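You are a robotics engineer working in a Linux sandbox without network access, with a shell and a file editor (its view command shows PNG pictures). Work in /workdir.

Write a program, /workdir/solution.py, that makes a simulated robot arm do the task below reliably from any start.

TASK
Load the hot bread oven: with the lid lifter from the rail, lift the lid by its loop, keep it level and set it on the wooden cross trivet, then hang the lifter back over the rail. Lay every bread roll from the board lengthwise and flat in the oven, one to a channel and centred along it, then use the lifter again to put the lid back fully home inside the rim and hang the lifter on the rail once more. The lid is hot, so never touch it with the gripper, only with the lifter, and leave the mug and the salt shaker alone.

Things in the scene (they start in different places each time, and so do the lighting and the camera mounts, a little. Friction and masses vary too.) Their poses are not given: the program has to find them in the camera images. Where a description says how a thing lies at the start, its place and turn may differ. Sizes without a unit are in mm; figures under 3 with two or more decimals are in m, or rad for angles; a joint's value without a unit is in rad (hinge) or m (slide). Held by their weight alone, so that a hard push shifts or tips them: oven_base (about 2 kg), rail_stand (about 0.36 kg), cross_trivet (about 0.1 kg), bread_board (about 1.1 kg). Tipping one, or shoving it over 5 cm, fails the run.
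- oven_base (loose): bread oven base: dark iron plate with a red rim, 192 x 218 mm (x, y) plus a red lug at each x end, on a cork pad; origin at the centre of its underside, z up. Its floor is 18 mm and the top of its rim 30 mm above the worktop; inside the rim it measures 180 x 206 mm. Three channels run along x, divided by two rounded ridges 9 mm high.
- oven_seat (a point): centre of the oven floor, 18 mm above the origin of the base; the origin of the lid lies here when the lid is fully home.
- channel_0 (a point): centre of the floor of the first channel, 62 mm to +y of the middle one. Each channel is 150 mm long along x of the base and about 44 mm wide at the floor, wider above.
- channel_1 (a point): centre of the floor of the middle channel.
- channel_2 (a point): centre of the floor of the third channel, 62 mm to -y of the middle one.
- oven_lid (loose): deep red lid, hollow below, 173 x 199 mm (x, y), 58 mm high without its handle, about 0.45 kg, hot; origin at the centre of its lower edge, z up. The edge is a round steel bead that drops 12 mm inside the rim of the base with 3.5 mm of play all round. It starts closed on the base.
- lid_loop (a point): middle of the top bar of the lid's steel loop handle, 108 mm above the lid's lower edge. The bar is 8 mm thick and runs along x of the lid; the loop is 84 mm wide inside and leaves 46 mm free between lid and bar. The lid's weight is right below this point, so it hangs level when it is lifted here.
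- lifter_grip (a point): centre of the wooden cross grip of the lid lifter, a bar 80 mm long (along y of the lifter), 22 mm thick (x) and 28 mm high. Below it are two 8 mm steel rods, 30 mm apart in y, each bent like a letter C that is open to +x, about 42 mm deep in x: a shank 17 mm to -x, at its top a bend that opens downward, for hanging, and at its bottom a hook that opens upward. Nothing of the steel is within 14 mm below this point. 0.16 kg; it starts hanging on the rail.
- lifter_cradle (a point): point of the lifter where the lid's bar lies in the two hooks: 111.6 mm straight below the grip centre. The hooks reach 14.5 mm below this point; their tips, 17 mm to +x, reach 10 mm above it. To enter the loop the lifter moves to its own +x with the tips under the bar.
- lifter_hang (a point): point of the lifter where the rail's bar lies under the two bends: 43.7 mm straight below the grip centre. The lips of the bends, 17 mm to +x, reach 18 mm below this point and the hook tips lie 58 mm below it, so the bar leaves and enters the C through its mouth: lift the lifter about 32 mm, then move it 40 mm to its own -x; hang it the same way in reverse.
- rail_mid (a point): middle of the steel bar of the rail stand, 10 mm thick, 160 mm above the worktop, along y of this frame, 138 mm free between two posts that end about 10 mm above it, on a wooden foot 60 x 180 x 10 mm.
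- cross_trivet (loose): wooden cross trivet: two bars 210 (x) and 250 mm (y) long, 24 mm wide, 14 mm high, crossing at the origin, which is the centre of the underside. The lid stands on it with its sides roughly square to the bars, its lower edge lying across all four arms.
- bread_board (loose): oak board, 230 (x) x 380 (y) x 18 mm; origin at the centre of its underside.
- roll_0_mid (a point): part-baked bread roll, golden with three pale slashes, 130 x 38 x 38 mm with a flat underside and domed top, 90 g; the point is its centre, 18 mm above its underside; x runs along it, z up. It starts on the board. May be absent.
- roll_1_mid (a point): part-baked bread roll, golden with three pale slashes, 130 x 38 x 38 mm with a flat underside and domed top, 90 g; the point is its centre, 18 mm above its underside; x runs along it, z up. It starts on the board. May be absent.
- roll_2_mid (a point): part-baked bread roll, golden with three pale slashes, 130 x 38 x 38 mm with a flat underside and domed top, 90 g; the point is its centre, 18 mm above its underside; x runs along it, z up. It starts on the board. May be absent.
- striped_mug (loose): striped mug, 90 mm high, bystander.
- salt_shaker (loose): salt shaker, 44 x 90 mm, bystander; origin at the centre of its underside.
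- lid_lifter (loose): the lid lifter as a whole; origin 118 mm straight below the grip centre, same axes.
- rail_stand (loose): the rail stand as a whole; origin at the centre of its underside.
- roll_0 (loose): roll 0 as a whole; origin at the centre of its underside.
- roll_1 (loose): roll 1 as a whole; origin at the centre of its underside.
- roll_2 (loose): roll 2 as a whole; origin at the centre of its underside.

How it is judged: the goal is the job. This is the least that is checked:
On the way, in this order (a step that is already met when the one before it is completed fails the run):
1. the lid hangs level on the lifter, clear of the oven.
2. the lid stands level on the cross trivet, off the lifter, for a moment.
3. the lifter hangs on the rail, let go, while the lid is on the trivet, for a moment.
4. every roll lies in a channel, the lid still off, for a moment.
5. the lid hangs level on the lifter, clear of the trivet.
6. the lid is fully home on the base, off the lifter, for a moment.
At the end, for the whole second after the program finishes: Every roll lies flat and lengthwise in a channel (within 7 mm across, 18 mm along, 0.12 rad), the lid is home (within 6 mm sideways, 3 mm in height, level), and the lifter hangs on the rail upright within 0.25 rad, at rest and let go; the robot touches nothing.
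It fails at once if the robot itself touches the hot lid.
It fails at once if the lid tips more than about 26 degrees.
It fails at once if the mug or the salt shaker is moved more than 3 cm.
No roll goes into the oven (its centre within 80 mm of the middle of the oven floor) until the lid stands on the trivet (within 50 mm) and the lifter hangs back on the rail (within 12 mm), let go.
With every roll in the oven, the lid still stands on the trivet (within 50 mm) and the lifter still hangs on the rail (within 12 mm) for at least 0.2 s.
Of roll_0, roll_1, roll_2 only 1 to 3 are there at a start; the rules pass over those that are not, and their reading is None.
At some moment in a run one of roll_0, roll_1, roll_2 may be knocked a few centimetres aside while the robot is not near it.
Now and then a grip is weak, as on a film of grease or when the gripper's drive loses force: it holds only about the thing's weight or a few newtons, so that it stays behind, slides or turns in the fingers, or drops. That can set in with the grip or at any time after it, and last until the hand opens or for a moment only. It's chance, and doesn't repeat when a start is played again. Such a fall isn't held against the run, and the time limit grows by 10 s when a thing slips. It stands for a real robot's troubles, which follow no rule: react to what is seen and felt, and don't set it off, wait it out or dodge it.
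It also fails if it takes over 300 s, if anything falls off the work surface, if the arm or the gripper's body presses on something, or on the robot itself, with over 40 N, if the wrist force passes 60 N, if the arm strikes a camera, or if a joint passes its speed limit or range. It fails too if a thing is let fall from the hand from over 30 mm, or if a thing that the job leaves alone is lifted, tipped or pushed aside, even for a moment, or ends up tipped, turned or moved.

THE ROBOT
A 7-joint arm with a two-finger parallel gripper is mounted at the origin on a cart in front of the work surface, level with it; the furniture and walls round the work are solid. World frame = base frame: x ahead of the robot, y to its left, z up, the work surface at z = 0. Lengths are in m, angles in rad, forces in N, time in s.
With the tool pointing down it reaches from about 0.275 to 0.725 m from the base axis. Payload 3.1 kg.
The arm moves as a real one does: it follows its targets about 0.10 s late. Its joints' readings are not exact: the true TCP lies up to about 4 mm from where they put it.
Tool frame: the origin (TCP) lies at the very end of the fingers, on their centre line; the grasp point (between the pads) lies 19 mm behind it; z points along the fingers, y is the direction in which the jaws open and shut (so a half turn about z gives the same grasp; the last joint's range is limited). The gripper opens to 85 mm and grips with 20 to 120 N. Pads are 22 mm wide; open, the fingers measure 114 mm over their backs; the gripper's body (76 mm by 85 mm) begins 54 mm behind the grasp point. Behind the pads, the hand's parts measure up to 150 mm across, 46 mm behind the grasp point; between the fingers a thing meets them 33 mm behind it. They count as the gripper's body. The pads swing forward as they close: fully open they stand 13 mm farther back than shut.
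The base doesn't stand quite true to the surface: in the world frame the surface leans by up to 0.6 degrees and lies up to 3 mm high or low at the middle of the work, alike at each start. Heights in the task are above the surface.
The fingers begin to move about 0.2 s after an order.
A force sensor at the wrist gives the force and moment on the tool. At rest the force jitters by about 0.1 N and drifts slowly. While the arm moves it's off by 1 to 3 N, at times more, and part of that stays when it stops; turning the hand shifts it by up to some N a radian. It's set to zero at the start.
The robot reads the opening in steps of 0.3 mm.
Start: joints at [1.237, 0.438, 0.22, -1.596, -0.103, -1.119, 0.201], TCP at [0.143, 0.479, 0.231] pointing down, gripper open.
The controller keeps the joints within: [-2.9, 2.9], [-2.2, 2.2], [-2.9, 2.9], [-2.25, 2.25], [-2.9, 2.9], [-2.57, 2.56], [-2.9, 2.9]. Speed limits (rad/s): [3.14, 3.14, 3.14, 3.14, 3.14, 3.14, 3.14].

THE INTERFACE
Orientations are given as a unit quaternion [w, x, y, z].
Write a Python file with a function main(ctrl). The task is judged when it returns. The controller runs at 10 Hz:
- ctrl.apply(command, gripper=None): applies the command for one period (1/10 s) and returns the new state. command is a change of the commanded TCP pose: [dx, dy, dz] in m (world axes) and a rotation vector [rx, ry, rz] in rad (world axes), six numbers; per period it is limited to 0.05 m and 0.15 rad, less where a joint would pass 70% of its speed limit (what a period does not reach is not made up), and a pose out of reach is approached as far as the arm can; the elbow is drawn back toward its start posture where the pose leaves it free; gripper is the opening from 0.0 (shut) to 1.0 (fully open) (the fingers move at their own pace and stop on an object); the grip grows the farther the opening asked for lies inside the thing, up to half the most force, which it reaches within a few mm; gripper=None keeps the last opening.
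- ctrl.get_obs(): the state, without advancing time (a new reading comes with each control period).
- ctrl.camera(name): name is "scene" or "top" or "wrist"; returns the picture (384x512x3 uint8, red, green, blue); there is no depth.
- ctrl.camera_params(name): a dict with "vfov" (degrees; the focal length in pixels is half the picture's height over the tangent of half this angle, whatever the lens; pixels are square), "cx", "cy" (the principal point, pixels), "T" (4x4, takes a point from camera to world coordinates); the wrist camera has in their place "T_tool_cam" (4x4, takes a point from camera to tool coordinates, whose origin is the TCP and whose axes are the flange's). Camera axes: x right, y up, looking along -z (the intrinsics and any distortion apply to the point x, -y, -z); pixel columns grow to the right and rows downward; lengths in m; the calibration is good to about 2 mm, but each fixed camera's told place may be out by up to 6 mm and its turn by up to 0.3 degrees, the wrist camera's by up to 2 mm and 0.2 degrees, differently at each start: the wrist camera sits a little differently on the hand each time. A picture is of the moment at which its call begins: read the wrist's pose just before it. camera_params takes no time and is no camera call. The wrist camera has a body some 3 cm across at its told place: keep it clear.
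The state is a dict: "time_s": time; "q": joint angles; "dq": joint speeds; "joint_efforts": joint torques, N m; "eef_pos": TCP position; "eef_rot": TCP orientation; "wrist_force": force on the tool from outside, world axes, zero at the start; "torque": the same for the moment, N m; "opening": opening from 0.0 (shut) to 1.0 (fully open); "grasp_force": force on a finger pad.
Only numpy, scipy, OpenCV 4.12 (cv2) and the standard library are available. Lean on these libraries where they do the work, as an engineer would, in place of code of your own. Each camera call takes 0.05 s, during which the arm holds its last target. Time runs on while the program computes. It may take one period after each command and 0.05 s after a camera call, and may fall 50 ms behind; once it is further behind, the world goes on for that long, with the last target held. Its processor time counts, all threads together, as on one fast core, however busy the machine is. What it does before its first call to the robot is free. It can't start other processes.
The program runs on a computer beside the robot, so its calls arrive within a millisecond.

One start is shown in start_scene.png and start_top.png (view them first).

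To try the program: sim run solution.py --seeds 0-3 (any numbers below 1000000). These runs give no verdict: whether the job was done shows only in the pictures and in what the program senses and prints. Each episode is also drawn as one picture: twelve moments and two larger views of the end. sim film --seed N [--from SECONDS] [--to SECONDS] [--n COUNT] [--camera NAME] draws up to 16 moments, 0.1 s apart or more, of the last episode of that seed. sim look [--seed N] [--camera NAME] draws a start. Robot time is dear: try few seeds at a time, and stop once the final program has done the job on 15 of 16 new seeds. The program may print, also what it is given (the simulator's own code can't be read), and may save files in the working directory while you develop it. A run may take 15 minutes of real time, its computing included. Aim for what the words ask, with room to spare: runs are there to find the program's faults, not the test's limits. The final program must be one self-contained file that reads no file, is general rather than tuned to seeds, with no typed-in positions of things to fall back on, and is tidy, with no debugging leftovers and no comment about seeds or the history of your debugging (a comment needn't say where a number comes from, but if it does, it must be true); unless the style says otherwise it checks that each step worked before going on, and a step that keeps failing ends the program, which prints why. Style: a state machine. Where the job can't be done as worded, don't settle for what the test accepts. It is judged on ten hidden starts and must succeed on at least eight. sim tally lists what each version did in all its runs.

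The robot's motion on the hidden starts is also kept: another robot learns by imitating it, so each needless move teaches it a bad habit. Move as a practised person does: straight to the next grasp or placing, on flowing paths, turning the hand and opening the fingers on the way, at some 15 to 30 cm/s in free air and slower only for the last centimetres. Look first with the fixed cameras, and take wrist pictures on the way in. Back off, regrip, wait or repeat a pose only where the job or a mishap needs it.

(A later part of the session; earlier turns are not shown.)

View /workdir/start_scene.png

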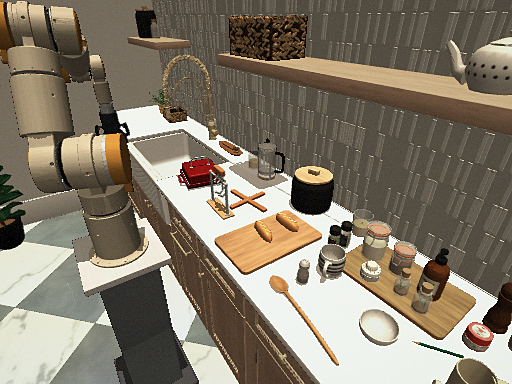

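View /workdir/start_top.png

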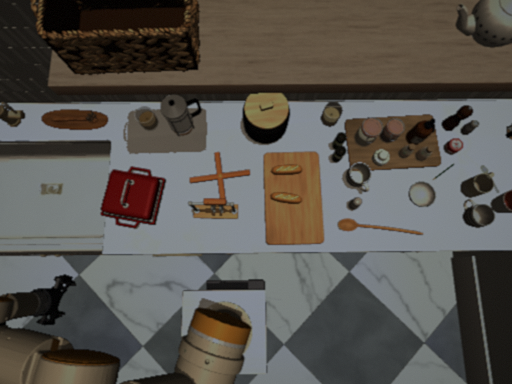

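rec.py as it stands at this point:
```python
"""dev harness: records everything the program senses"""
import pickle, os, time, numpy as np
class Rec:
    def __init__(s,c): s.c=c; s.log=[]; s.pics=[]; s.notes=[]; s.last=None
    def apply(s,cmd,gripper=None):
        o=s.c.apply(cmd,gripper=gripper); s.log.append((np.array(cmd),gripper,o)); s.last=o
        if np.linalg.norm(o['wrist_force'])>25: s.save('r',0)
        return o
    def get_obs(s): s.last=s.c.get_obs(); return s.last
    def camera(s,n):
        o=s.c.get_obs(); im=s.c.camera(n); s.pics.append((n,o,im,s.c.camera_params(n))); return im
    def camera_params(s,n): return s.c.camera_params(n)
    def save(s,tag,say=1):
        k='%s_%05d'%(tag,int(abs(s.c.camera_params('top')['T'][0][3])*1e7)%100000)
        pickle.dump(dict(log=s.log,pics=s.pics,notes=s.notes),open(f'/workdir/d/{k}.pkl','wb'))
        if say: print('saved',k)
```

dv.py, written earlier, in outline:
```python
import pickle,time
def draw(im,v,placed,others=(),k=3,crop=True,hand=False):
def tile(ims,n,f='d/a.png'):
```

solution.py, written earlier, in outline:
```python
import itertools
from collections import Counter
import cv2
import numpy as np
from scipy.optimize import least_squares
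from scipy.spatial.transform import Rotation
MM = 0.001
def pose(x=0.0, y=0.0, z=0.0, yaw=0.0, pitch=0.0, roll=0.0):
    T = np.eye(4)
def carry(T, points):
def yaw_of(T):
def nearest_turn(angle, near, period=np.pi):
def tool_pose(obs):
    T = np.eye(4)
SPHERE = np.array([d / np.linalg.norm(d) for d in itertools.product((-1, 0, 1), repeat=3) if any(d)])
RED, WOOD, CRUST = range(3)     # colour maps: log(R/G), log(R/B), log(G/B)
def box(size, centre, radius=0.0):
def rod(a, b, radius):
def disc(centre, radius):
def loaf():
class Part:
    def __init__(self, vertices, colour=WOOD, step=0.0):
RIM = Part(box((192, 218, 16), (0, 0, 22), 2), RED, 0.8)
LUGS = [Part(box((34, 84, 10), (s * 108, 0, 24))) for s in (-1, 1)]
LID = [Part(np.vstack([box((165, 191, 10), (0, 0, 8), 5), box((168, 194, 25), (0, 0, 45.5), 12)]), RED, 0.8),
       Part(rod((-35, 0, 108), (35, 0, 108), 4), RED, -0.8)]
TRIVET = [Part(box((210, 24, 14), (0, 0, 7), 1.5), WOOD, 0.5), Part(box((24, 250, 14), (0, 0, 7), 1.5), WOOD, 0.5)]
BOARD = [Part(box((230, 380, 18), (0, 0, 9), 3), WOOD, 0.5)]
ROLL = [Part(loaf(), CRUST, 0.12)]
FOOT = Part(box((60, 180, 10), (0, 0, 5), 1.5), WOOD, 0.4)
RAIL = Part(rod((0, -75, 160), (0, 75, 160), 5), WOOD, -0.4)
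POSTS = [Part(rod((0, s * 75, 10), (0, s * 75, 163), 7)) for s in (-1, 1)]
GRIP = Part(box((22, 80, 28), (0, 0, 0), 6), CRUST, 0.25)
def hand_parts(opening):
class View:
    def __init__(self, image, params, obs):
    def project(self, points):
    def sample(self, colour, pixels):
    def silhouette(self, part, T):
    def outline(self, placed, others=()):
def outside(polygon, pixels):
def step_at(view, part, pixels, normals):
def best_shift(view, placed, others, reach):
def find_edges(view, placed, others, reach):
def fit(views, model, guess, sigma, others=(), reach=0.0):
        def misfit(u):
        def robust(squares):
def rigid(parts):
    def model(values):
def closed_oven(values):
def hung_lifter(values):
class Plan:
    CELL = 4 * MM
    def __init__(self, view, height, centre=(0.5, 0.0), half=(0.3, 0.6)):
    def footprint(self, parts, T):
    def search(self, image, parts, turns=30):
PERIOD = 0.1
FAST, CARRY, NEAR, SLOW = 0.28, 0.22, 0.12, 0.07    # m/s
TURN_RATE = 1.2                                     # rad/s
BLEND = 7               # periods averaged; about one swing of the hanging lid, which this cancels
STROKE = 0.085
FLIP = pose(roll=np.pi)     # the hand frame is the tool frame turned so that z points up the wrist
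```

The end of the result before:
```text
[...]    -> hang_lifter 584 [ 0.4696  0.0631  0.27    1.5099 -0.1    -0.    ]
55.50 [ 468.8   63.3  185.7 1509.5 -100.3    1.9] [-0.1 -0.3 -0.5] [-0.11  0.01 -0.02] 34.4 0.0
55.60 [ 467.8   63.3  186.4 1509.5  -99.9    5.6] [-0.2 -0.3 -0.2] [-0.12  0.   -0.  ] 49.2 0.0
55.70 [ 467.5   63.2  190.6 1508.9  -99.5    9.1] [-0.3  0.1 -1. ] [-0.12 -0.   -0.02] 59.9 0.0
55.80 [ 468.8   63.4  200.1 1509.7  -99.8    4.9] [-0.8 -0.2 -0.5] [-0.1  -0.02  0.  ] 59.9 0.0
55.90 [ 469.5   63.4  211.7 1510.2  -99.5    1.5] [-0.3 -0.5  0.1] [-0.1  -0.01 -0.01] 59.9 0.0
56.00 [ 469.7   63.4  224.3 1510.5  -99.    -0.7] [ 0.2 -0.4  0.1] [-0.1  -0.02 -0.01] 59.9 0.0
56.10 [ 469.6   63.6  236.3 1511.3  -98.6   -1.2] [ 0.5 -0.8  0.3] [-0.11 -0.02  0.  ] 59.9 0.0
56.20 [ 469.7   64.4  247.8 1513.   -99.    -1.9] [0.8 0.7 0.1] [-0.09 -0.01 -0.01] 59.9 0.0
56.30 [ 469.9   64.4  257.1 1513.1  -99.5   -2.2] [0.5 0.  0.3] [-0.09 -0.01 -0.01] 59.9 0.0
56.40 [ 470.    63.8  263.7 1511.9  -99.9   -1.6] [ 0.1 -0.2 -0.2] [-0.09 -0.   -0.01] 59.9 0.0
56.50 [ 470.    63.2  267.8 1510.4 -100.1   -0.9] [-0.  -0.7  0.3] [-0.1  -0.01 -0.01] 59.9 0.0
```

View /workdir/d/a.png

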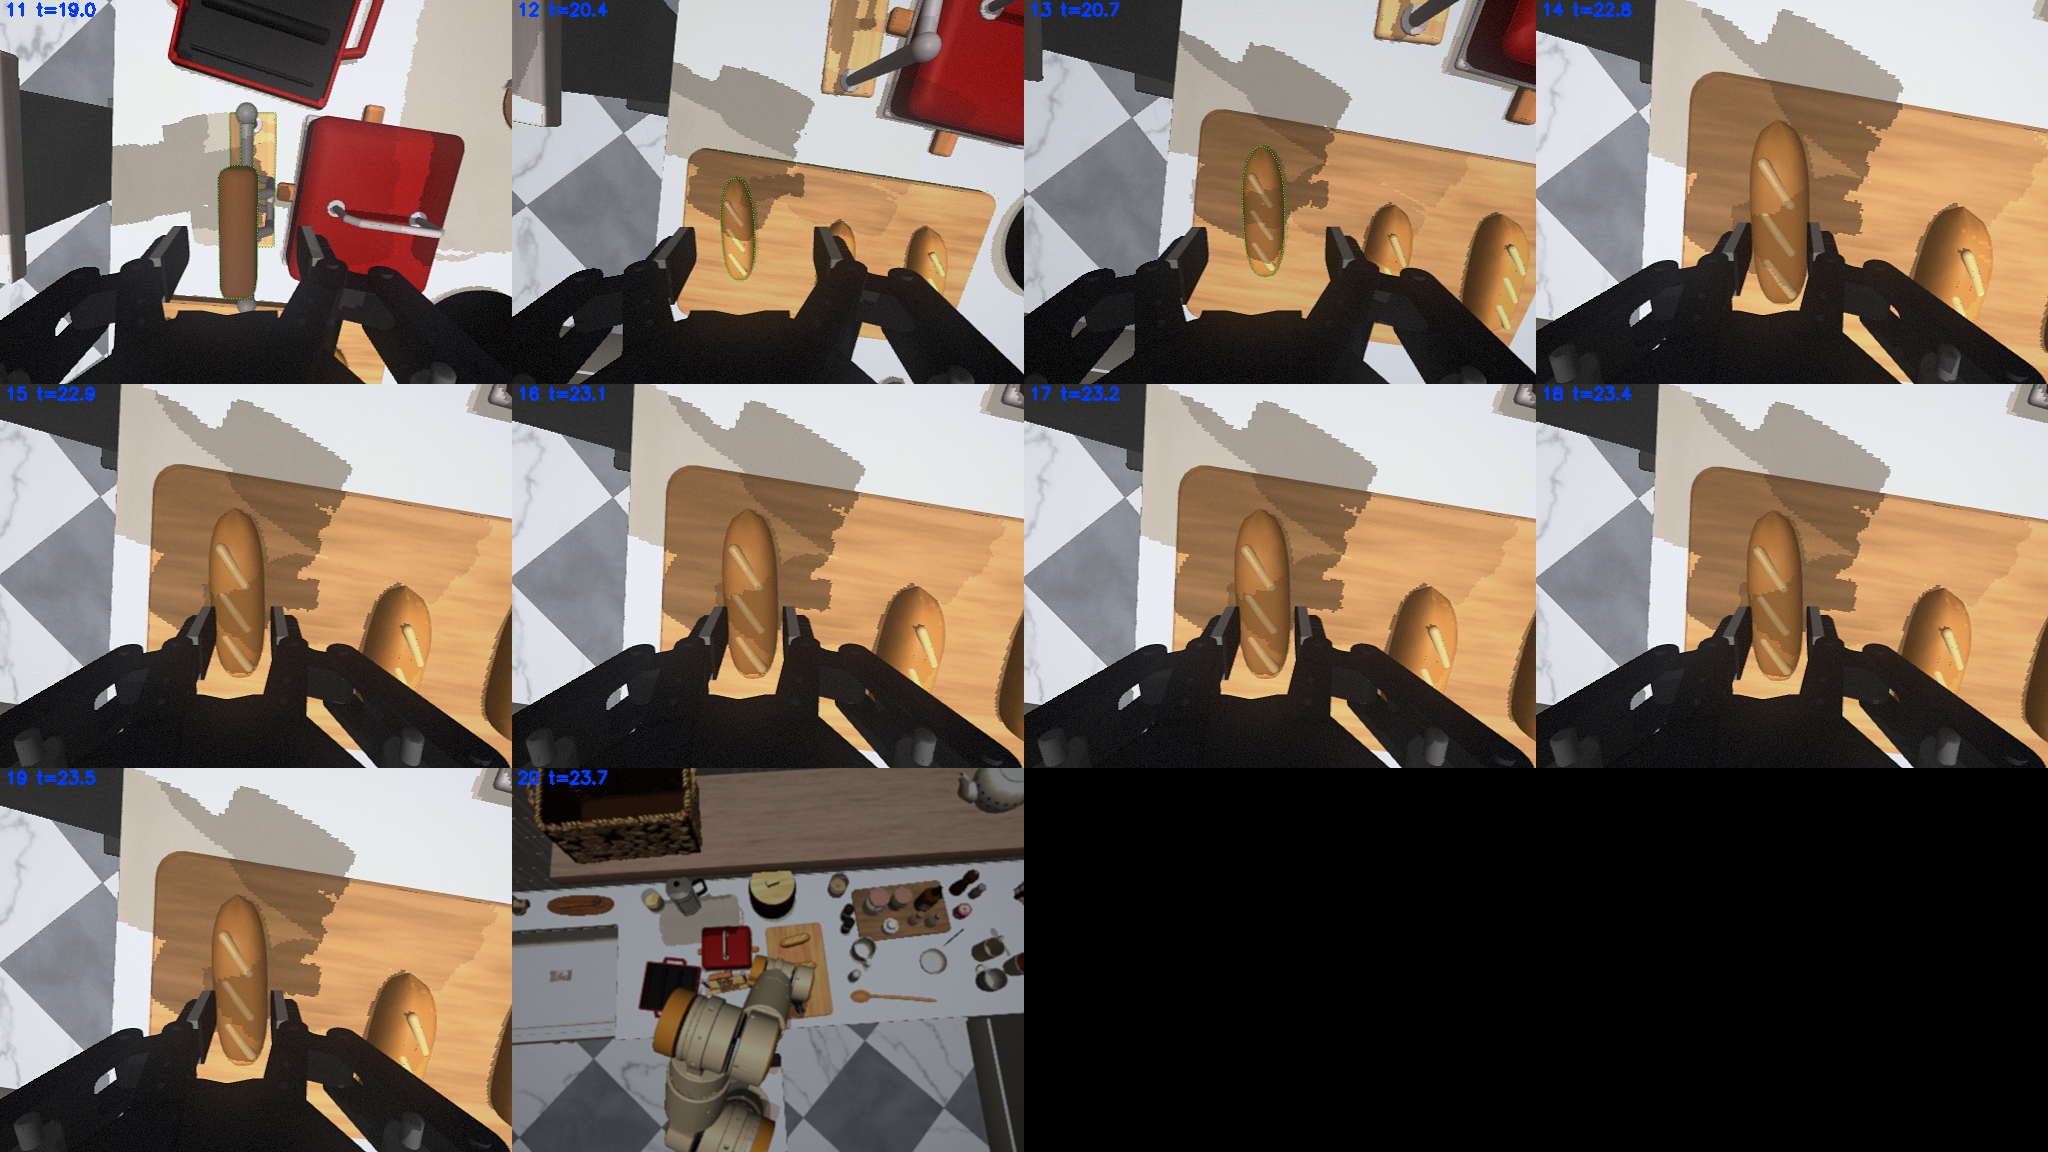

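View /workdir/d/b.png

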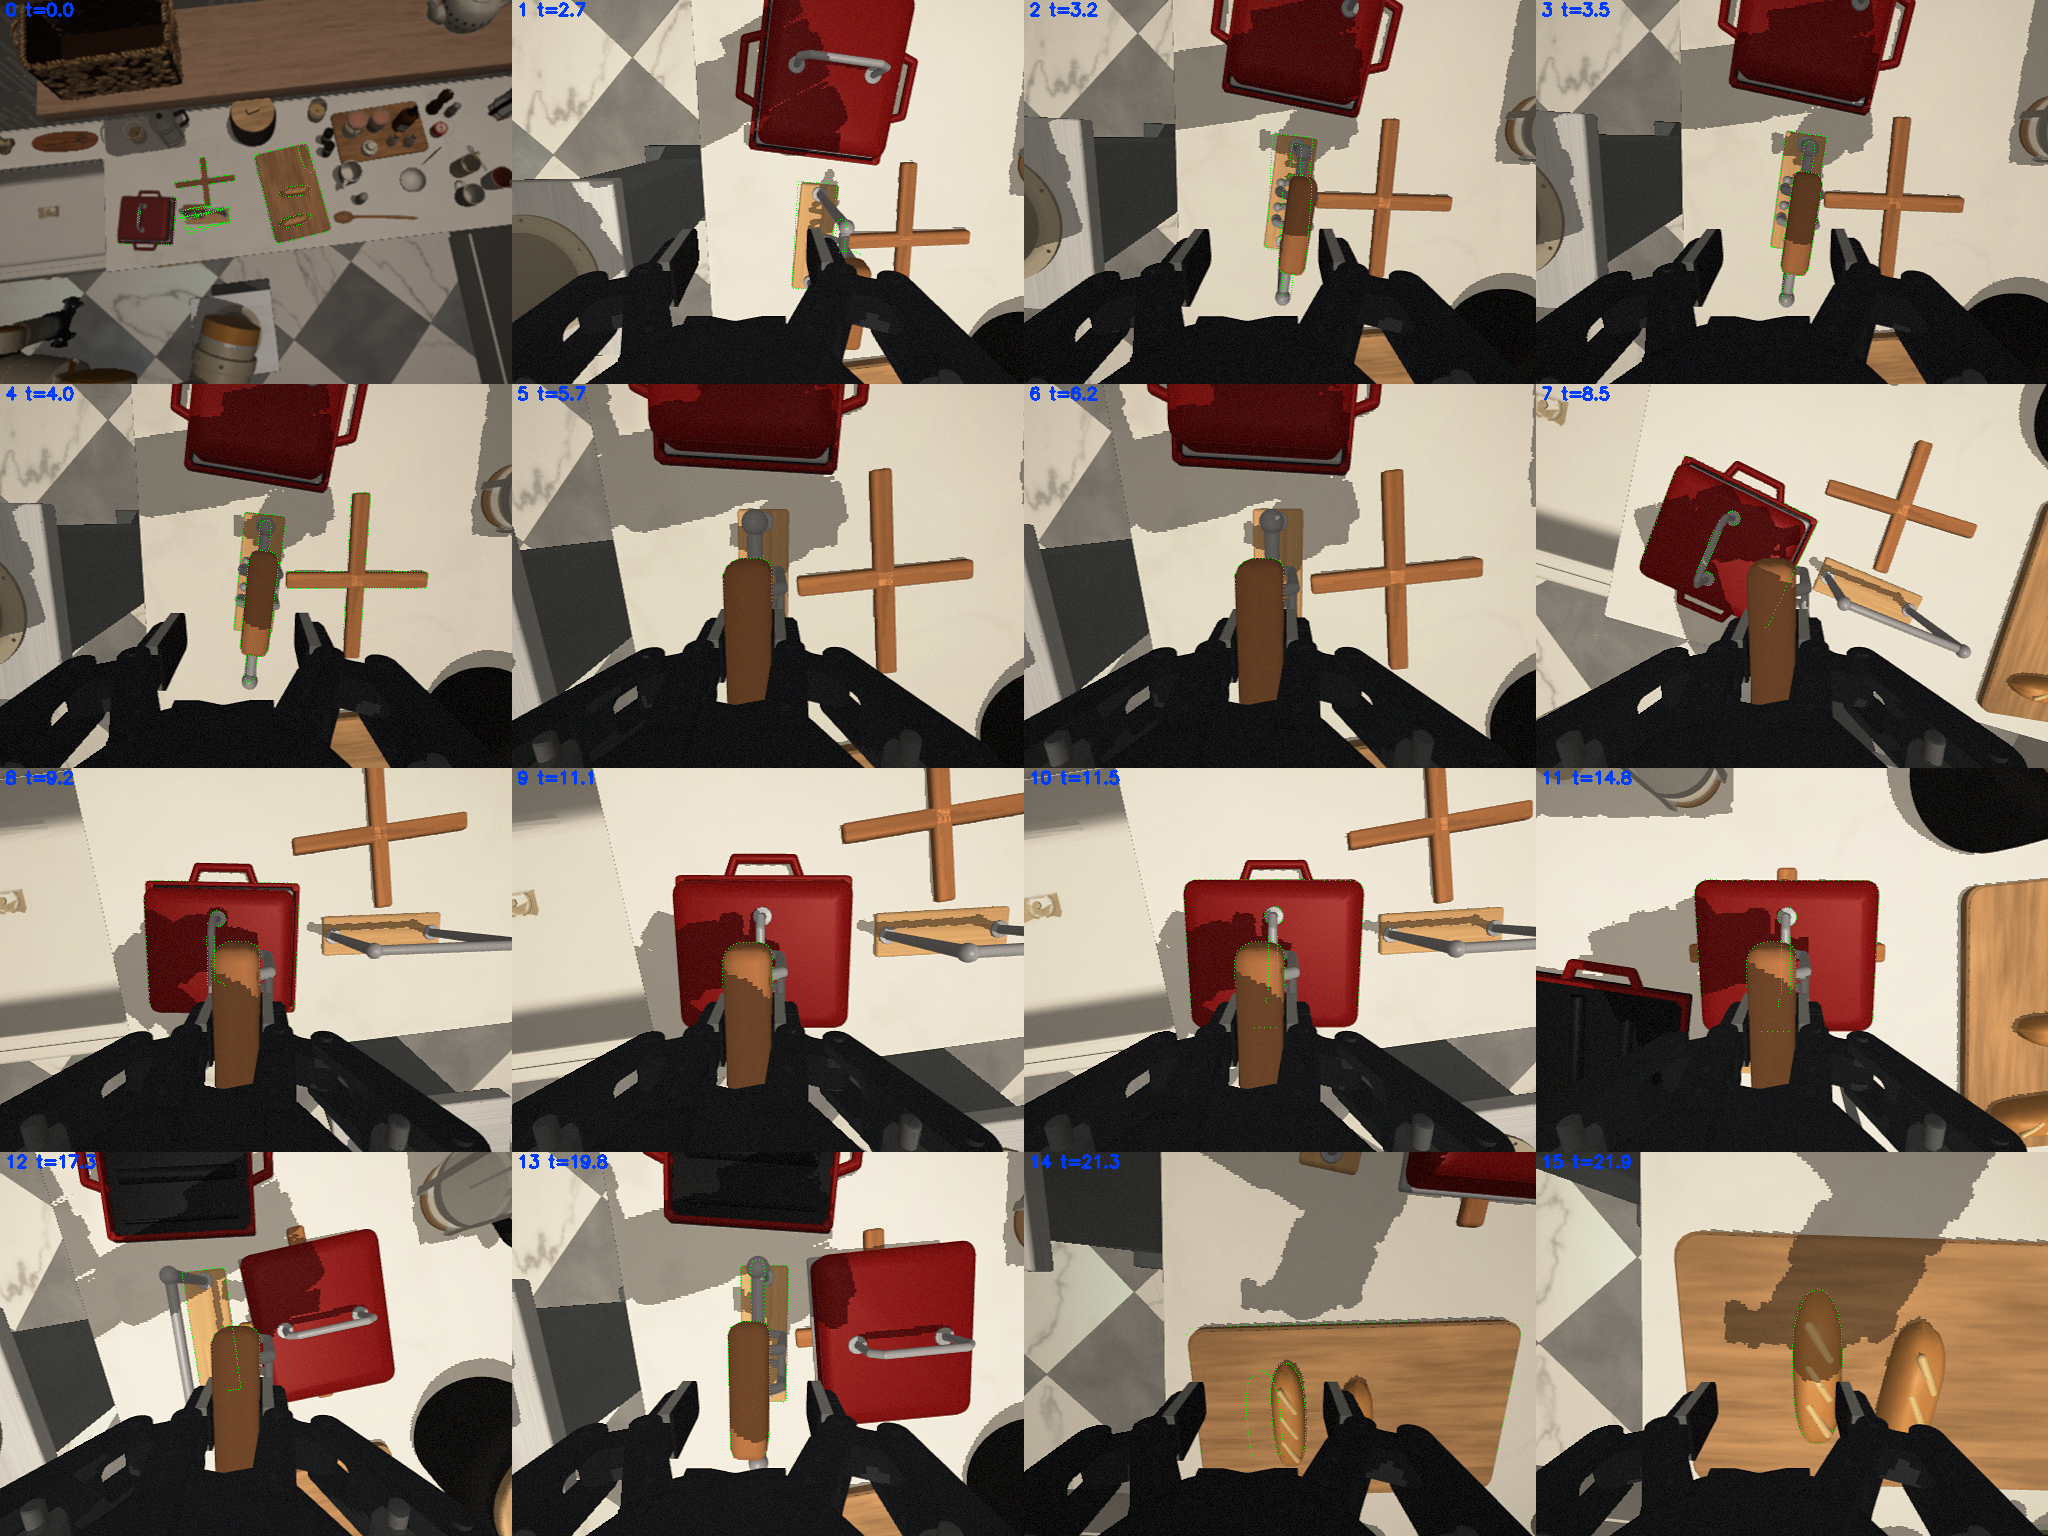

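```bash
cd /workdir; cat > drop.py <<'E'
import sys,traceback; sys.path.insert(0,'/workdir')
import numpy as np
from rec import Rec
import solution as S
class Stop(Exception): pass
def main(c):
    key=int(abs(c.camera_params('top')['T'][0][3])*1e7)%100000
    plan={6963:('place_roll',12),4451:('place_roll',20),68926:('set_lid',12),21117:('hook_lid',16)}[key]
    c=Rec(c); t0=S.Arm.tick; n=[0]
    def tick(s,lead=None):
        f=sys._getframe(1); names=[]
        while f: names.append(f.f_code.co_name); f=f.f_back
        if plan[0] in names:
            n[0]+=1
            if n[0]==plan[1]: s.jaws(s.gap+.008); s.held=None
            if n[0]==plan[1]+4:
                s.halt()
                for i in range(15): t0(s)
                c.camera('wrist');c.camera('scene');raise Stop
        t0(s,lead)
    S.Arm.tick=tick
    try: S.main(c)
    except Stop: pass
    finally: c.save('x')
E
sim run drop.py --seeds 0-3
```

```text
seed 0: ran (27.39 s, 0.59 s of it while the program computed)
  peaks (forces smoothed over 0.04 s; joint_speed as a share of its limit): {'wrist_N': 19.65, 'joint_speed': 0.53}
  printed:
    slip 17.1917 [ 0.00016523  0.0003497  -0.00510754]
    saved x_06963
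seed 1: ran (27.23 s, 0.33 s of it while the program computed)
  peaks (forces smoothed over 0.04 s; joint_speed as a share of its limit): {'wrist_N': 36.69, 'joint_speed': 0.6}
  printed:
    slip 13.6833 [-0.00011286  0.00030869 -0.0060176 ]
    saved x_04451
seed 2: ran (15.37 s, 0.62 s of it while the program computed)
  peaks (forces smoothed over 0.04 s; joint_speed as a share of its limit): {'wrist_N': 7.36, 'joint_speed': 0.49}
  printed:
    saved x_68926
seed 3: ran (10.63 s, 0.53 s of it while the program computed)
  peaks (forces smoothed over 0.04 s; joint_speed as a share of its limit): {'wrist_N': 4.93, 'joint_speed': 0.32}
  printed:
    saved x_21117
seed 0 drawn, picture: /workdir/pics/film_60_0.png
seed 1 drawn, picture: /workdir/pics/film_60_1.png
seed 2 drawn, picture: /workdir/pics/film_60_2.png
seed 3 drawn, picture: /workdir/pics/film_60_3.png
4 run
```

```bash
cd /workdir; cat > t7.py <<'E'
import pickle,cv2,numpy as np
from dv import tile
ims=[]
for k in ('06963','04451','68926','21117'):
    d=pickle.load(open(f'd/x_{k}.pkl','rb'))
    ims+= [d['pics'][-2][2][...,::-1], cv2.resize(d['pics'][-1][2][100:292,130:386,::-1],None,fx=2,fy=2,interpolation=cv2.INTER_CUBIC)]
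tile(ims,4)
E
python3 t7.py; python3 show.py x_04451 f 4 19; python3 show.py x_04451 l 4 18.5 | awk 'NR<22 || (NR>45&&NR<112) || NR>140'
```

View /workdir/d/a.png

```text
 4.08 [ 480.7  -24.9  186.7 1488.6 -100.1    0.8] [ 0.2  0.1 -0. ] [-0.11 -0.   -0.  ] 59.9 0.0
 4.18 [ 480.6  -25.1  184.  1487.4 -100.     0.7] [ 0.2 -0.1 -0.1] [-0.1 -0.   0. ] 59.9 0.0
 4.28 [ 480.5  -25.3  182.6 1486.6 -100.     0.7] [ 0.2  0.2 -0.2] [-0.12 -0.    0.01] 59.9 0.0
 4.38 [ 480.3  -25.3  181.7 1486.  -100.     1.7] [ 0.2  0.3 -0. ] [-0.11  0.01 -0.  ] 46.9 0.0
 4.48 [ 480.1  -25.4  180.8 1485.7 -100.     2.8] [0.1 0.  0. ] [-0.09 -0.   -0.01] 31.9 0.0
 4.58 [ 480.5  -25.5  180.3 1485.7  -99.9    2.5] [ 2.5 -0.   3.1] [-0.03 -0.14 -0.01] 21.1 58.7
 4.68 [ 480.2  -25.5  180.5 1485.7 -100.     2.4] [ 1.3  0.1 -0.3] [-0.13 -0.2  -0.03] 21.1 58.5
 4.83 [ 479.9  -25.4  181.7 1485.7 -100.2    1.1] [ 0.1  0.2 -1.6] [-0.12  0.02 -0.01] 21.1 58.5
 4.93 [ 481.3  -25.6  183.8 1486.1 -100.1   -3.5] [-0.   0.  -1.7] [-0.14 -0.    0.01] 21.1 58.5
 5.03 [ 480.6  -25.5  186.3 1486.4 -100.    -2.9] [ 0.2 -0.  -1.5] [-0.14 -0.   -0.01] 21.1 58.5
 5.13 [ 478.3  -25.5  189.5 1486.2  -99.7    2.4] [ 0.1  0.3 -2. ] [-0.15  0.07 -0.01] 21.1 58.5
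 5.28 [ 480.5  -25.6  196.3 1486.5  -99.8   -1.2] [ 0.1  0.1 -2.2] [-0.15 -0.03  0.  ] 21.1 58.5
 5.38 [ 481.8  -25.7  200.7 1486.4  -99.8    0.2] [-0.4 -0.2 -2. ] [-0.14  0.05  0.  ] 21.1 58.5
 5.48 [ 485.6  -25.9  206.  1486.8  -99.9   -1. ] [-0.1  0.4 -1.8] [-0.15  0.02 -0.01] 21.1 58.5
 5.58 [ 490.3  -26.3  211.3 1486.8 -100.    -2.1] [-0.1  0.3 -2. ] [-0.14  0.05  0.  ] 21.1 58.5
 5.68 [ 497.   -27.   217.4 1487.2  -99.7   -7.3] [-0.1  0.2 -1.4] [-0.14  0.05  0.02] 21.1 58.5
 5.78 [ 503.9  -27.5  220.1 1487.2  -99.8   -6.6] [ 0.3  0.2 -2.1] [-0.14  0.02  0.01] 21.1 58.5
 5.88 [ 509.9  -28.   222.5 1486.7 -100.1   -1.5] [-0.1  0.3 -2.3] [-0.13  0.01  0.01] 21.1 58.5
 5.98 [ 516.3  -28.6  228.  1486.4 -100.2    0.7] [-0.6 -0.5 -2.5] [-0.13 -0.01 -0.  ] 21.1 58.5
 6.08 [ 521.8  -29.1  237.2 1486.3 -100.2    1.5] [ 0.9 -0.4 -1.3] [-0.15 -0.03 -0.  ] 21.1 58.5
 6.18 [ 525.4  -29.1  246.6 1479.6 -100.4    6.1] [ 0.8 -0.5 -2. ] [-0.21 -0.05 -0.01] 21.1 58.5
 8.78 [ 454.3  268.9  197.    35.2 -101.    -2.4] [ 0.2 -0.2 -1.7] [-0.02  0.08 -0.  ] 21.1 58.6
 8.88 [452.  274.3 193.1  37.6 -97.5  -3.5] [-0.5 -0.3 -1.8] [ 0.01  0.12 -0.  ] 21.1 58.6
 8.98 [451.4 281.  191.3  38.7 -97.4  -2.3] [-0.9 -0.4 -2.4] [-0.04  0.17 -0.  ] 21.1 58.6
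 9.08 [ 453.5  289.1  193.6   39.  -102.7    2.4] [-0.   0.2 -1.7] [ 0.05  0.09 -0.  ] 21.1 58.6
 9.18 [ 453.3  293.6  196.2   38.4 -101.9    1.7] [-0.2  0.2 -1.5] [0.01 0.13 0.  ] 21.1 58.6
 9.28 [ 453.   296.9  198.9   37.8 -100.6    0.5] [-0.2  0.4 -1.6] [0.   0.12 0.01] 21.1 58.6
 9.38 [452.4 299.1 201.3  37.4 -97.6  -1.7] [-1.1 -0.1 -1.7] [-0.    0.12 -0.01] 21.1 58.6
 9.48 [451.6 300.6 204.4  37.6 -94.4  -3.8] [-0.6  0.1 -2.7] [-0.01  0.14 -0.02] 21.1 58.6
 9.58 [451.5 302.7 211.7  39.3 -96.8  -2.3] [-0.7  0.7 -1.3] [0.01 0.12 0.  ] 21.1 58.6
 9.68 [450.7 304.  219.7  40.8 -98.3  -1. ] [-1.6 -0.1 -6.1] [0.02 0.43 0.02] 21.1 59.6
 9.78 [ 451.3  303.9  227.2   39.1 -100.1    0.1] [-0.7 -0.3 -5.5] [ 0.02  0.31 -0.02] 21.1 59.7
 9.93 [ 453.1  302.6  235.3   35.5 -102.2    1.3] [ 0.5  0.7 -6.6] [0.07 0.05 0.  ] 21.1 59.7
10.03 [452.5 301.1 240.9  34.9 -99.1  -1.5] [-0.9 -0.5 -6.5] [-0.07  0.45 -0.01] 21.1 59.7
10.13 [ 453.6  301.5  249.5   34.8 -101.5    0.2] [ 0.2  0.  -5.8] [0.03 0.12 0.01] 21.1 59.6
10.28 [ 454.5  301.8  259.5   35.8 -103.7    1.9] [ 0.2  0.6 -6.1] [0.14 0.08 0.02] 21.1 59.6
10.38 [455.8 298.7 264.8  36.5 -99.9  -1.3] [-1.5 -0.1 -6.1] [-0.    0.56 -0.  ] 21.1 59.7
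10.48 [ 461.6  295.2  271.9   35.8 -102.2    0.4] [ 0.   0.4 -5.4] [ 0.09  0.17 -0.  ] 21.1 59.6
10.58 [ 468.9  288.8  277.7   34.6 -102.3    0.1] [-0.7 -0.7 -5.4] [-0.34  0.21 -0.02] 21.1 59.6
10.68 [ 478.4  280.9  284.2   32.9 -104.7    2.3] [-2.9 -1.  -5.7] [-0.05  0.66  0.01] 20.9 65.8
10.78 [ 490.6  271.5  288.5   31.2 -107.1    4.5] [-0.4  1.9 -5.6] [0.05 0.12 0.02] 20.9 65.8
10.88 [ 503.9  260.   289.1   29.1 -104.4    5.3] [-1.7  0.  -5.8] [ 0.01  0.43 -0.  ] 20.9 65.9
10.98 [ 519.6  246.5  288.6   26.9 -103.2    5.2] [-0.4 -0.2 -5.5] [-0.    0.21  0.01] 20.9 65.9
11.08 [ 536.   232.3  288.5   24.8 -103.1    4.4] [-1.9 -0.2 -4.6] [-0.02  0.24  0.01] 20.9 65.9
11.18 [ 552.1  218.7  288.3   23.4 -102.7    4.1] [-0.9  0.2 -5.6] [-0.02  0.24 -0.  ] 20.9 65.9
11.28 [ 568.3  205.   288.2   22.1 -102.5    3.8] [-0.5  0.7 -5.6] [-0.04  0.24 -0.01] 20.9 65.9
11.38 [ 584.1  191.3  287.9   20.9 -102.6    3.9] [-0.   0.3 -5.4] [0.03 0.14 0.01] 20.9 65.9
11.48 [ 597.8  176.4  287.6   19.4 -102.3    4. ] [-0.2  0.6 -6.3] [ 0.04  0.15 -0.01] 20.9 65.9
11.58 [ 608.8  160.3  287.4   17.7 -102.1    3.9] [-0.5  0.6 -5.7] [ 0.06  0.15 -0.01] 20.9 65.9
11.68 [ 617.5  142.9  287.3   16.  -102.1    3.7] [-0.7 -0.4 -6.2] [ 0.04  0.16 -0.  ] 20.9 65.9
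11.78 [ 623.7  124.3  287.3   14.1 -102.2    3.5] [ 0.5  0.7 -6.3] [0.05 0.17 0.  ] 20.9 65.9
11.88 [ 627.9  103.9  287.4   12.5 -102.5    1.1] [-1.3  0.9 -4.9] [0.01 0.23 0.01] 20.9 65.9
11.98 [ 630.4   82.2  286.8   11.3 -101.1   -1.9] [ 1.7 -1.3 -5.1] [-0.04 -0.13 -0.02] 20.9 65.8
12.08 [628.7  62.2 284.3   9.9 -95.4  -0.4] [-0.5  0.2 -7.6] [ 0.02  0.41 -0.02] 20.9 65.9
12.18 [628.3  42.8 283.2   6.8 -96.9  -1. ] [-0.5 -0.5 -4.9] [-0.11  0.17 -0.  ] 20.9 65.8
12.28 [627.7  27.3 280.7   4.3 -98.8  -0.6] [-0.3 -0.6 -5.8] [-0.13  0.19 -0.02] 20.9 65.8
12.38 [626.7  15.5 276.3   3.3 -98.8  -0.5] [-0.4 -0.7 -5.9] [-0.11  0.26 -0.  ] 20.9 65.8
12.48 [ 626.3    6.9  271.4    2.7 -100.4   -0.3] [-1.1 -0.3 -5.7] [-0.08  0.25 -0.02] 20.9 65.8
12.58 [ 626.4    1.2  266.6    2.3 -104.    -0.5] [-0.2  0.  -6. ] [-0.06  0.21 -0.01] 20.9 65.8
12.68 [ 626.8   -1.4  260.5    1.9 -106.7   -0.3] [-0.5 -0.7 -4.3] [-0.07  0.17  0.  ] 20.9 65.8
12.78 [ 626.1   -0.6  250.4    3.6 -102.8    1.4] [-0.8 -0.1 -5.7] [0.01 0.23 0.  ] 20.9 65.8
12.88 [625.3  -0.2 241.1   4.6 -98.9   2.7] [-0.2 -0.2 -6.1] [-0.03  0.23 -0.01] 20.9 65.8
12.98 [625.3  -0.  234.    3.2 -98.2   3.4] [-0.2 -0.3 -5.9] [0.05 0.25 0.01] 20.9 65.8
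13.08 [625.7  -0.9 228.4   3.2 -99.    1.4] [-0.6  0.6 -5.9] [ 0.01  0.19 -0.  ] 20.9 65.8
13.18 [625.8  -1.7 223.4   2.3 -99.2   0.4] [-0.5  0.4 -5.7] [ 0.01  0.21 -0.01] 20.9 65.8
13.28 [625.9  -2.4 219.    1.8 -99.5  -0.4] [-0.1  0.5 -5.7] [-0.02  0.23  0.01] 20.9 65.8
13.38 [ 626.7   -2.9  215.3    1.5 -101.7   -1.1] [-0.3  0.3 -1.3] [-0.02  0.08  0.01] 20.9 66.5
13.48 [ 626.5   -2.7  210.7    1.6 -101.2   -0.9] [-0.8 -0.3 -1.5] [-0.01  0.12  0.01] 20.9 66.5
13.58 [ 626.1   -2.6  205.7    1.8 -100.1   -0.8] [-1.2 -0.2 -1.5] [-0.    0.13  0.  ] 20.9 66.5
13.68 [626.   -2.6 200.9   1.9 -99.5  -0.7] [-0.1 -0.2 -1.8] [-0.01  0.12 -0.  ] 20.9 66.5
13.83 [625.6  -2.6 195.8   2.2 -98.3  -0.5] [-0.4 -0.  -1.8] [0.02 0.16 0.  ] 20.9 66.5
13.93 [ 626.3   -3.6  193.1    1.7 -100.5   -0.3] [-0.4  0.4 -1.4] [0.01 0.1  0.01] 20.9 66.5
14.03 [625.9  -6.  189.6   0.2 -99.3  -0.2] [-0.5  0.3 -1.6] [0.   0.11 0.01] 20.9 66.5
14.13 [625.8  -9.7 187.    0.8 -99.1  -0.5] [-0.6  0.3 -1.7] [0.03 0.12 0.  ] 20.9 66.5
14.23 [625.8 -14.5 185.2   0.8 -99.3  -1. ] [-0.6  0.2 -1. ] [0.01 0.12 0.  ] 20.9 66.5
14.33 [625.7 -20.6 184.1   0.5 -99.4  -1.6] [-0.7  0.  -1.4] [0.01 0.12 0.01] 20.9 66.5
14.43 [625.5 -27.5 183.8  -0.1 -99.3  -2.1] [-0.8  0.1 -2. ] [-0.04  0.16 -0.01] 20.9 66.5
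14.53 [624.2 -32.6 183.7   2.  -94.6  -0.9] [-0.8  0.4 -2.5] [0.   0.13 0.  ] 20.9 66.4
14.63 [623.1 -37.4 189.7   3.1 -89.2  -0.9] [-0.7  0.1 -3.1] [-0.02  0.17 -0.01] 20.9 66.4
14.73 [625.8 -41.7 204.4   8.7 -97.5  -2.3] [-0.7  0.1 -1.4] [-0.02  0.08  0.  ] 20.9 66.4
14.83 [ 625.6  -44.4  218.    29.4 -101.8   -3.1] [-0.1 -0.  -1.3] [-0.02  0.09 -0.  ] 20.9 66.5
14.93 [ 623.   -45.6  229.1   66.6 -101.6   -2.6] [-0.5 -0.3 -1.8] [-0.02  0.11  0.01] 20.9 66.5
15.03 [ 619.4  -46.   240.   121.  -101.2   -2.6] [-0.4 -1.  -1.8] [-0.03  0.16 -0.01] 20.9 66.5
15.13 [ 616.9  -45.3  252.1  192.8 -106.2   -3.2] [-0.2 -0.3 -1.3] [-0.02  0.11 -0.01] 20.9 66.5
15.23 [ 612.6  -44.3  260.6  282.6 -110.    -5. ] [-0.4  0.1 -1.1] [-0.04  0.08 -0.01] 20.9 66.5
15.33 [ 605.2  -43.   263.6  390.5 -108.2   -5.6] [ 0.4 -0.4 -1.6] [-0.05  0.06 -0.  ] 20.9 66.5
15.43 [ 595.7  -41.8  263.4  510.8 -102.9   -4.6] [-0.7 -0.6 -0.7] [-0.07  0.11  0.  ] 20.9 66.5
18.48 [ 480.8  -24.7  212.  1495.7 -100.4    2.3] [-0.1  0.1  0.1] [-0.12 -0.01 -0.  ] 59.9 0.0
```

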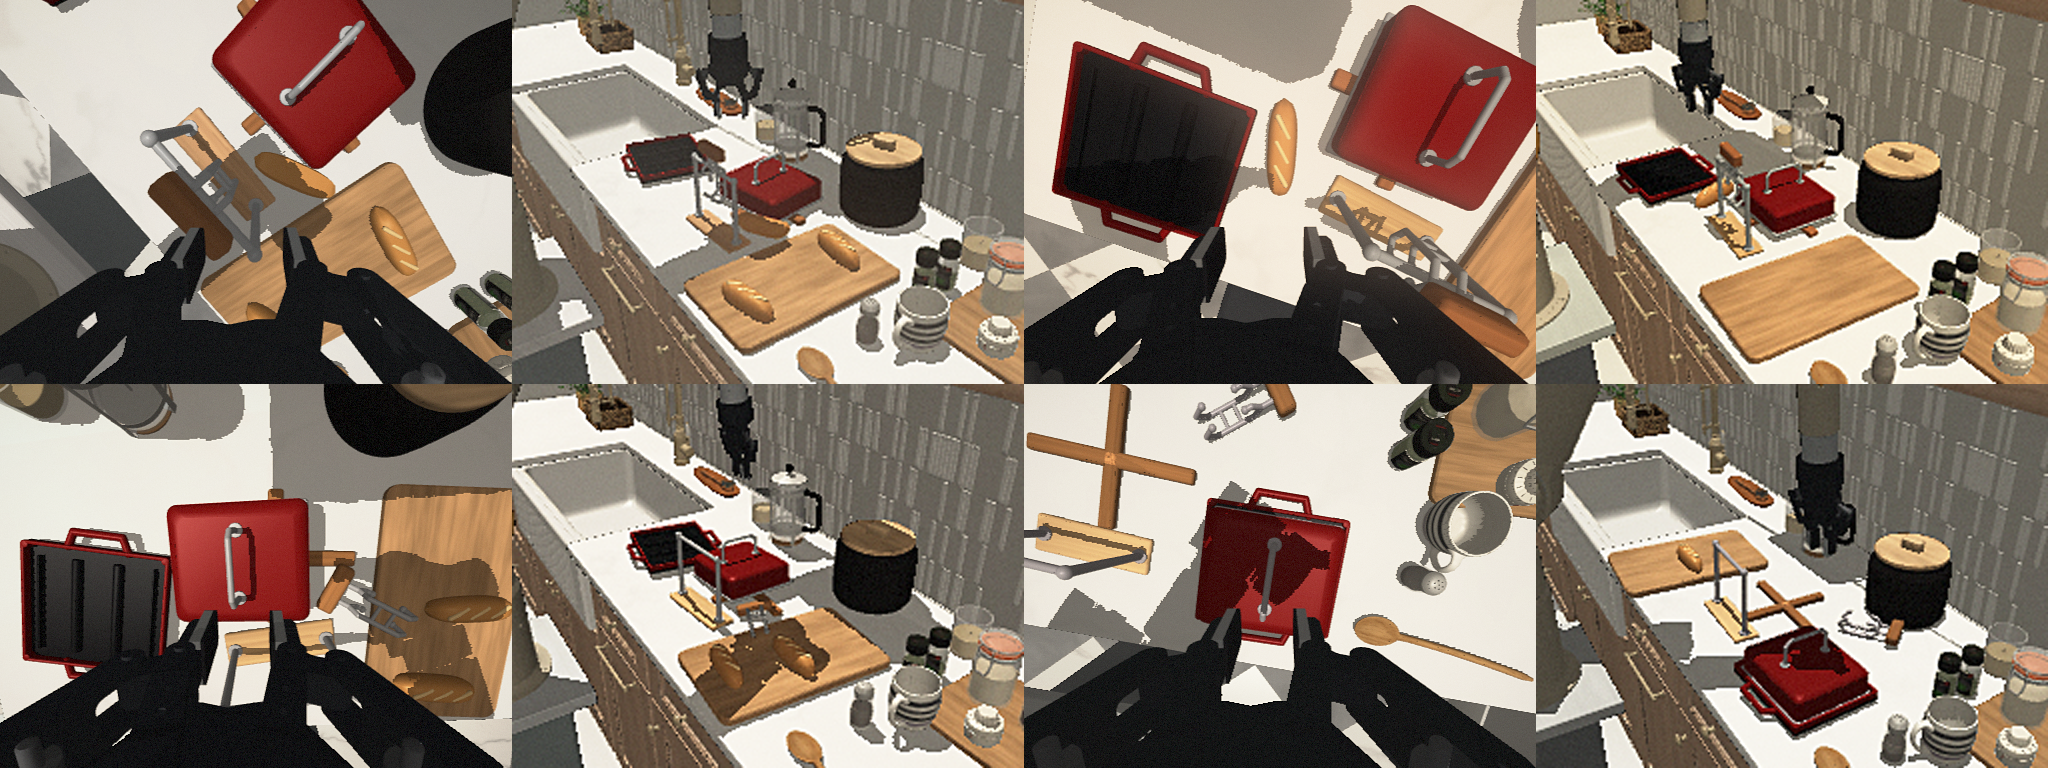

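```bash
cd /workdir; cat > t8.py <<'E'
from solution import *
import pickle,glob
np.set_printoptions(precision=1,suppress=True,linewidth=250)
GW=Part(GRIP.vertices,WOOD,.3)
for f in sorted(glob.glob('d/r_*.pkl'))+['d/x_04451.pkl']:
    d=pickle.load(open(f,'rb')); N=[n for n in d['notes'] if n[0]=='fit']
    last=[n for n in N if n[3]=='see_hung_lifter'][-1]
    L=[]
    for n,o,im,p in d['pics'][last[2]:last[2]+7]:
        if n=='wrist': L.append(fit([View(im,p,o)],hung_lifter,last[6][0],(.001,.001,.0001,.01,.01,.1))[0][5]*1000)
    print(f,'lean',np.array(L))
    R=[]
    for n in N:
        if n[3]=='see_held_lifter' and n[1]<20:
            _,o,im,p=d['pics'][n[2]]; v=View(im,p,o); L=tool_pose(o)@FLIP@inv(LIFTER_GRASP); r=[]
            for G in (GRIP,GW):
                x,sh,k=fit([v],lambda x:[(G,L@pose(*x[:3],roll=x[3]))],np.zeros(4),(.002,.004,.01,.06)); r+=[x[2]*1000,x[3]*100,sh*10]
            R.append(r)
    print(np.array(R).T)
E
python3 t8.py
```

```text
Traceback (most recent call last):
  File "/workdir/t8.py", line 7, in <module>
    last=[n for n in N if n[3]=='see_hung_lifter'][-1]
         ~~~~~~~~~~~~~~~~~~~~~~~~~~~~~~~~~~~~~~~~~^^^^
IndexError: list index out of range
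```

```bash
cd /workdir; sed -i "s/+\['d\/x_04451.pkl'\]//" t8.py; python3 t8.py
```

```text
Traceback (most recent call last):
  File "/workdir/t8.py", line 7, in <module>
    last=[n for n in N if n[3]=='see_hung_lifter'][-1]
         ~~~~~~~~~~~~~~~~~~~~~~~~~~~~~~~~~~~~~~~~~^^^^
IndexError: list index out of range
```

```bash
cd /workdir; sed -i "s/^    last=/    if not N: continue\n    last=/" t8.py; python3 t8.py
```

```text
d/r_06963.pkl lean [11.6 10.4 10.5 10.4 11.  11.4 12.8]
[[ 2.6  3.5  4.2  4.   4.1  4.   1.8]
 [-1.5 -0.2 -0.4  0.1 -0.1 -0.9  1.5]
 [ 9.2  8.9  9.7  9.7 10.   9.7  6.8]
 [ 3.4  3.6  6.   3.5  3.5  3.1  3.1]
 [-0.5 -0.6 -0.7  3.9  3.7  3.6  0.2]
 [ 9.7 10.   6.1  5.   4.7  5.  10. ]]
d/r_17452.pkl lean [-20.  -22.8 -22.  -20.8 -21.8 -21.5 -21.8]
[[ 0.7  2.5  3.6  4.5  3.7  5.2  3.2]
 [-3.5 -0.7 -3.  -0.6 -0.4  1.8  0.7]
 [ 9.4  8.6  9.4 10.   9.7 10.   6.8]
 [ 1.5  2.4 -0.9 11.4  1.2 11.4  2.8]
 [-2.9 -1.   3.1 -0.5 -0.1 -1.9  0. ]
 [ 9.4  9.2  3.5  3.7  2.5  3.7  7.5]]
d/r_21117.pkl lean [-10.2 -10.5 -11.4  -9.4  -8.4  -8.8  -8.2]
[[ 2.8  3.1  3.7  5.1  3.9  4.6  3.3]
 [-0.6 -1.2  0.7  1.3 -2.  -0.5  0.5]
 [ 8.1  8.3 10.  10.  10.   9.7  6.4]
 [ 2.8  3.1  3.  15.2 15.5 15.3  3.5]
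 [-1.  -1.3 -1.1  2.4  2.6 -1.9 -1.4]
 [ 9.5  9.4  6.4  4.8  4.2  5.   7.8]]
d/r_26144.pkl lean [-54.  -53.8 -53.8 -53.8 -53.8 -53.8 -53.8]
[[ 3.3  3.   4.   4.9  4.8  5.   2.4]
 [-1.9 -1.5  0.3 -0.  -1.  -0.6 -0.5]
 [ 7.1  7.1 10.  10.  10.  10.   5.3]
 [ 3.6  3.3  4.1  2.2  2.2  2.3  2.1]
 [-2.  -1.5  1.   1.3  0.8  1.1 -0. ]
 [ 7.6  7.6  5.   3.1  3.1  3.1  5. ]]
d/r_48010.pkl lean [-7.7 -5.5 -8.5 -5.4 -5.4 -8.8 -5.3]
[[ 4.   3.5  3.6  4.7  4.5  4.6  3.5]
 [-1.4 -0.8 -1.6 -0.4 -0.9 -0.6  1.8]
 [ 7.2  6.7 10.  10.  10.  10.   6.8]
 [ 4.3  4.   3.9  4.2  4.3  4.7  3.8]
 [-1.6 -1.3  2.1  2.8  2.7  3.   2.1]
 [ 8.3  8.3  5.1  5.3  5.3  5.3  6.5]]
d/r_50014.pkl lean [17.4 17.7 17.8 16.7 18.2 17.5 18.3]
[[ 2.5  2.3  3.3  2.8  3.1  3.1  1.1]
 [-0.6 -0.6  0.2  0.1  0.4 -0.1 -0.5]
 [ 9.7  9.5 10.  10.  10.  10.   8.2]
 [ 2.6  2.4  4.   2.3  2.1 11.   1.5]
 [-0.8 -1.1 -2.6  3.9  3.8 -2.5  0. ]
 [10.  10.   5.2  4.8  4.8  3.2  9.7]]
d/r_60387.pkl lean [0.7 1.3 1.2 2.8 0.9 0.6 1.3]
[[ 2.1 -0.3  2.2  2.4  1.7  2.4 -0.5]
 [-0.8  0.8  0.3 -0.  -0.8 -0.4 -0.8]
 [ 8.9  9.5 10.  10.  10.   9.7  5.5]
 [ 2.5 -0.1  3.7  2.3  0.2 11.9 -0.7]
 [-0.8 -0.   0.2  0.2 -0.1 -1.1 -1.5]
 [ 9.7 10.   5.3  2.4  2.5  3.1  8.4]]
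d/r_68926.pkl lean [7.5 7.3 7.  7.8 8.5 7.7 7.6]
[[ 3.7  2.7  3.1  4.2  4.   4.5  3.7]
 [-0.3 -1.9 -0.3 -0.9 -0.8 -1.1  2.2]
 [ 8.9  9.4 10.   9.7 10.   9.7  6.6]
 [ 3.7  3.   3.3  2.8  2.7  3.5  3.3]
 [-0.3 -1.6  1.8  3.4  3.3  4.5  0.2]
 [10.   9.7  5.2  3.8  3.7  4.1  7.9]]
d/r_72164.pkl lean [-17.8 -17.  -17.7 -17.1 -16.7 -16.3 -16.7]
[[ 3.2  3.1  2.4  3.2  3.3  3.1  2.7]
 [-0.1 -0.5 -0.9 -0.4 -1.  -1.5  2.9]
 [ 9.2 10.  10.  10.  10.  10.   9. ]
 [ 2.9  3.   1.4  3.3  1.7  2.1  3. ]
 [-1.1 -1.1  3.8 -0.   2.4  4.4  1.3]
 [ 9.5  9.7  4.6  3.1  4.3  4.8  8.7]]
d/r_79600.pkl lean [-11.7 -12.6 -14.7 -14.7 -10.9 -11.4 -11.5]
[[ 4.7  4.7  4.4  5.   5.4  5.1  4. ]
 [-0.6 -0.2  1.  -0.1  0.5 -0.7  0.4]
 [ 9.5  9.5 10.  10.  10.   9.7  7. ]
 [ 5.   4.9  5.   3.8  3.9  3.3  4.6]
 [-0.5 -0.3  1.3  3.   2.9  2.1  1. ]
 [10.  10.   5.8  4.5  4.7  4.9  7.9]]
d/r_98507.pkl lean [10.7 12.4 10.9 11.   9.4 10.7 11.5]
[[ 0.9  0.9  0.8  3.7  3.5  3.8  0.8]
 [-1.4 -1.3 -2.1 -2.9 -0.9 -0.2 -0.1]
 [ 8.6  8.1 10.   9.7 10.   9.7  4.4]
 [ 1.3  1.3 -0.2 10.7  0.3  0.1  1.5]
 [-1.1 -1.3 -3.2 -1.1 -0.1 -0.  -1.9]
 [ 9.4  9.4  5.5  3.8  2.5  2.5  7.2]]
```

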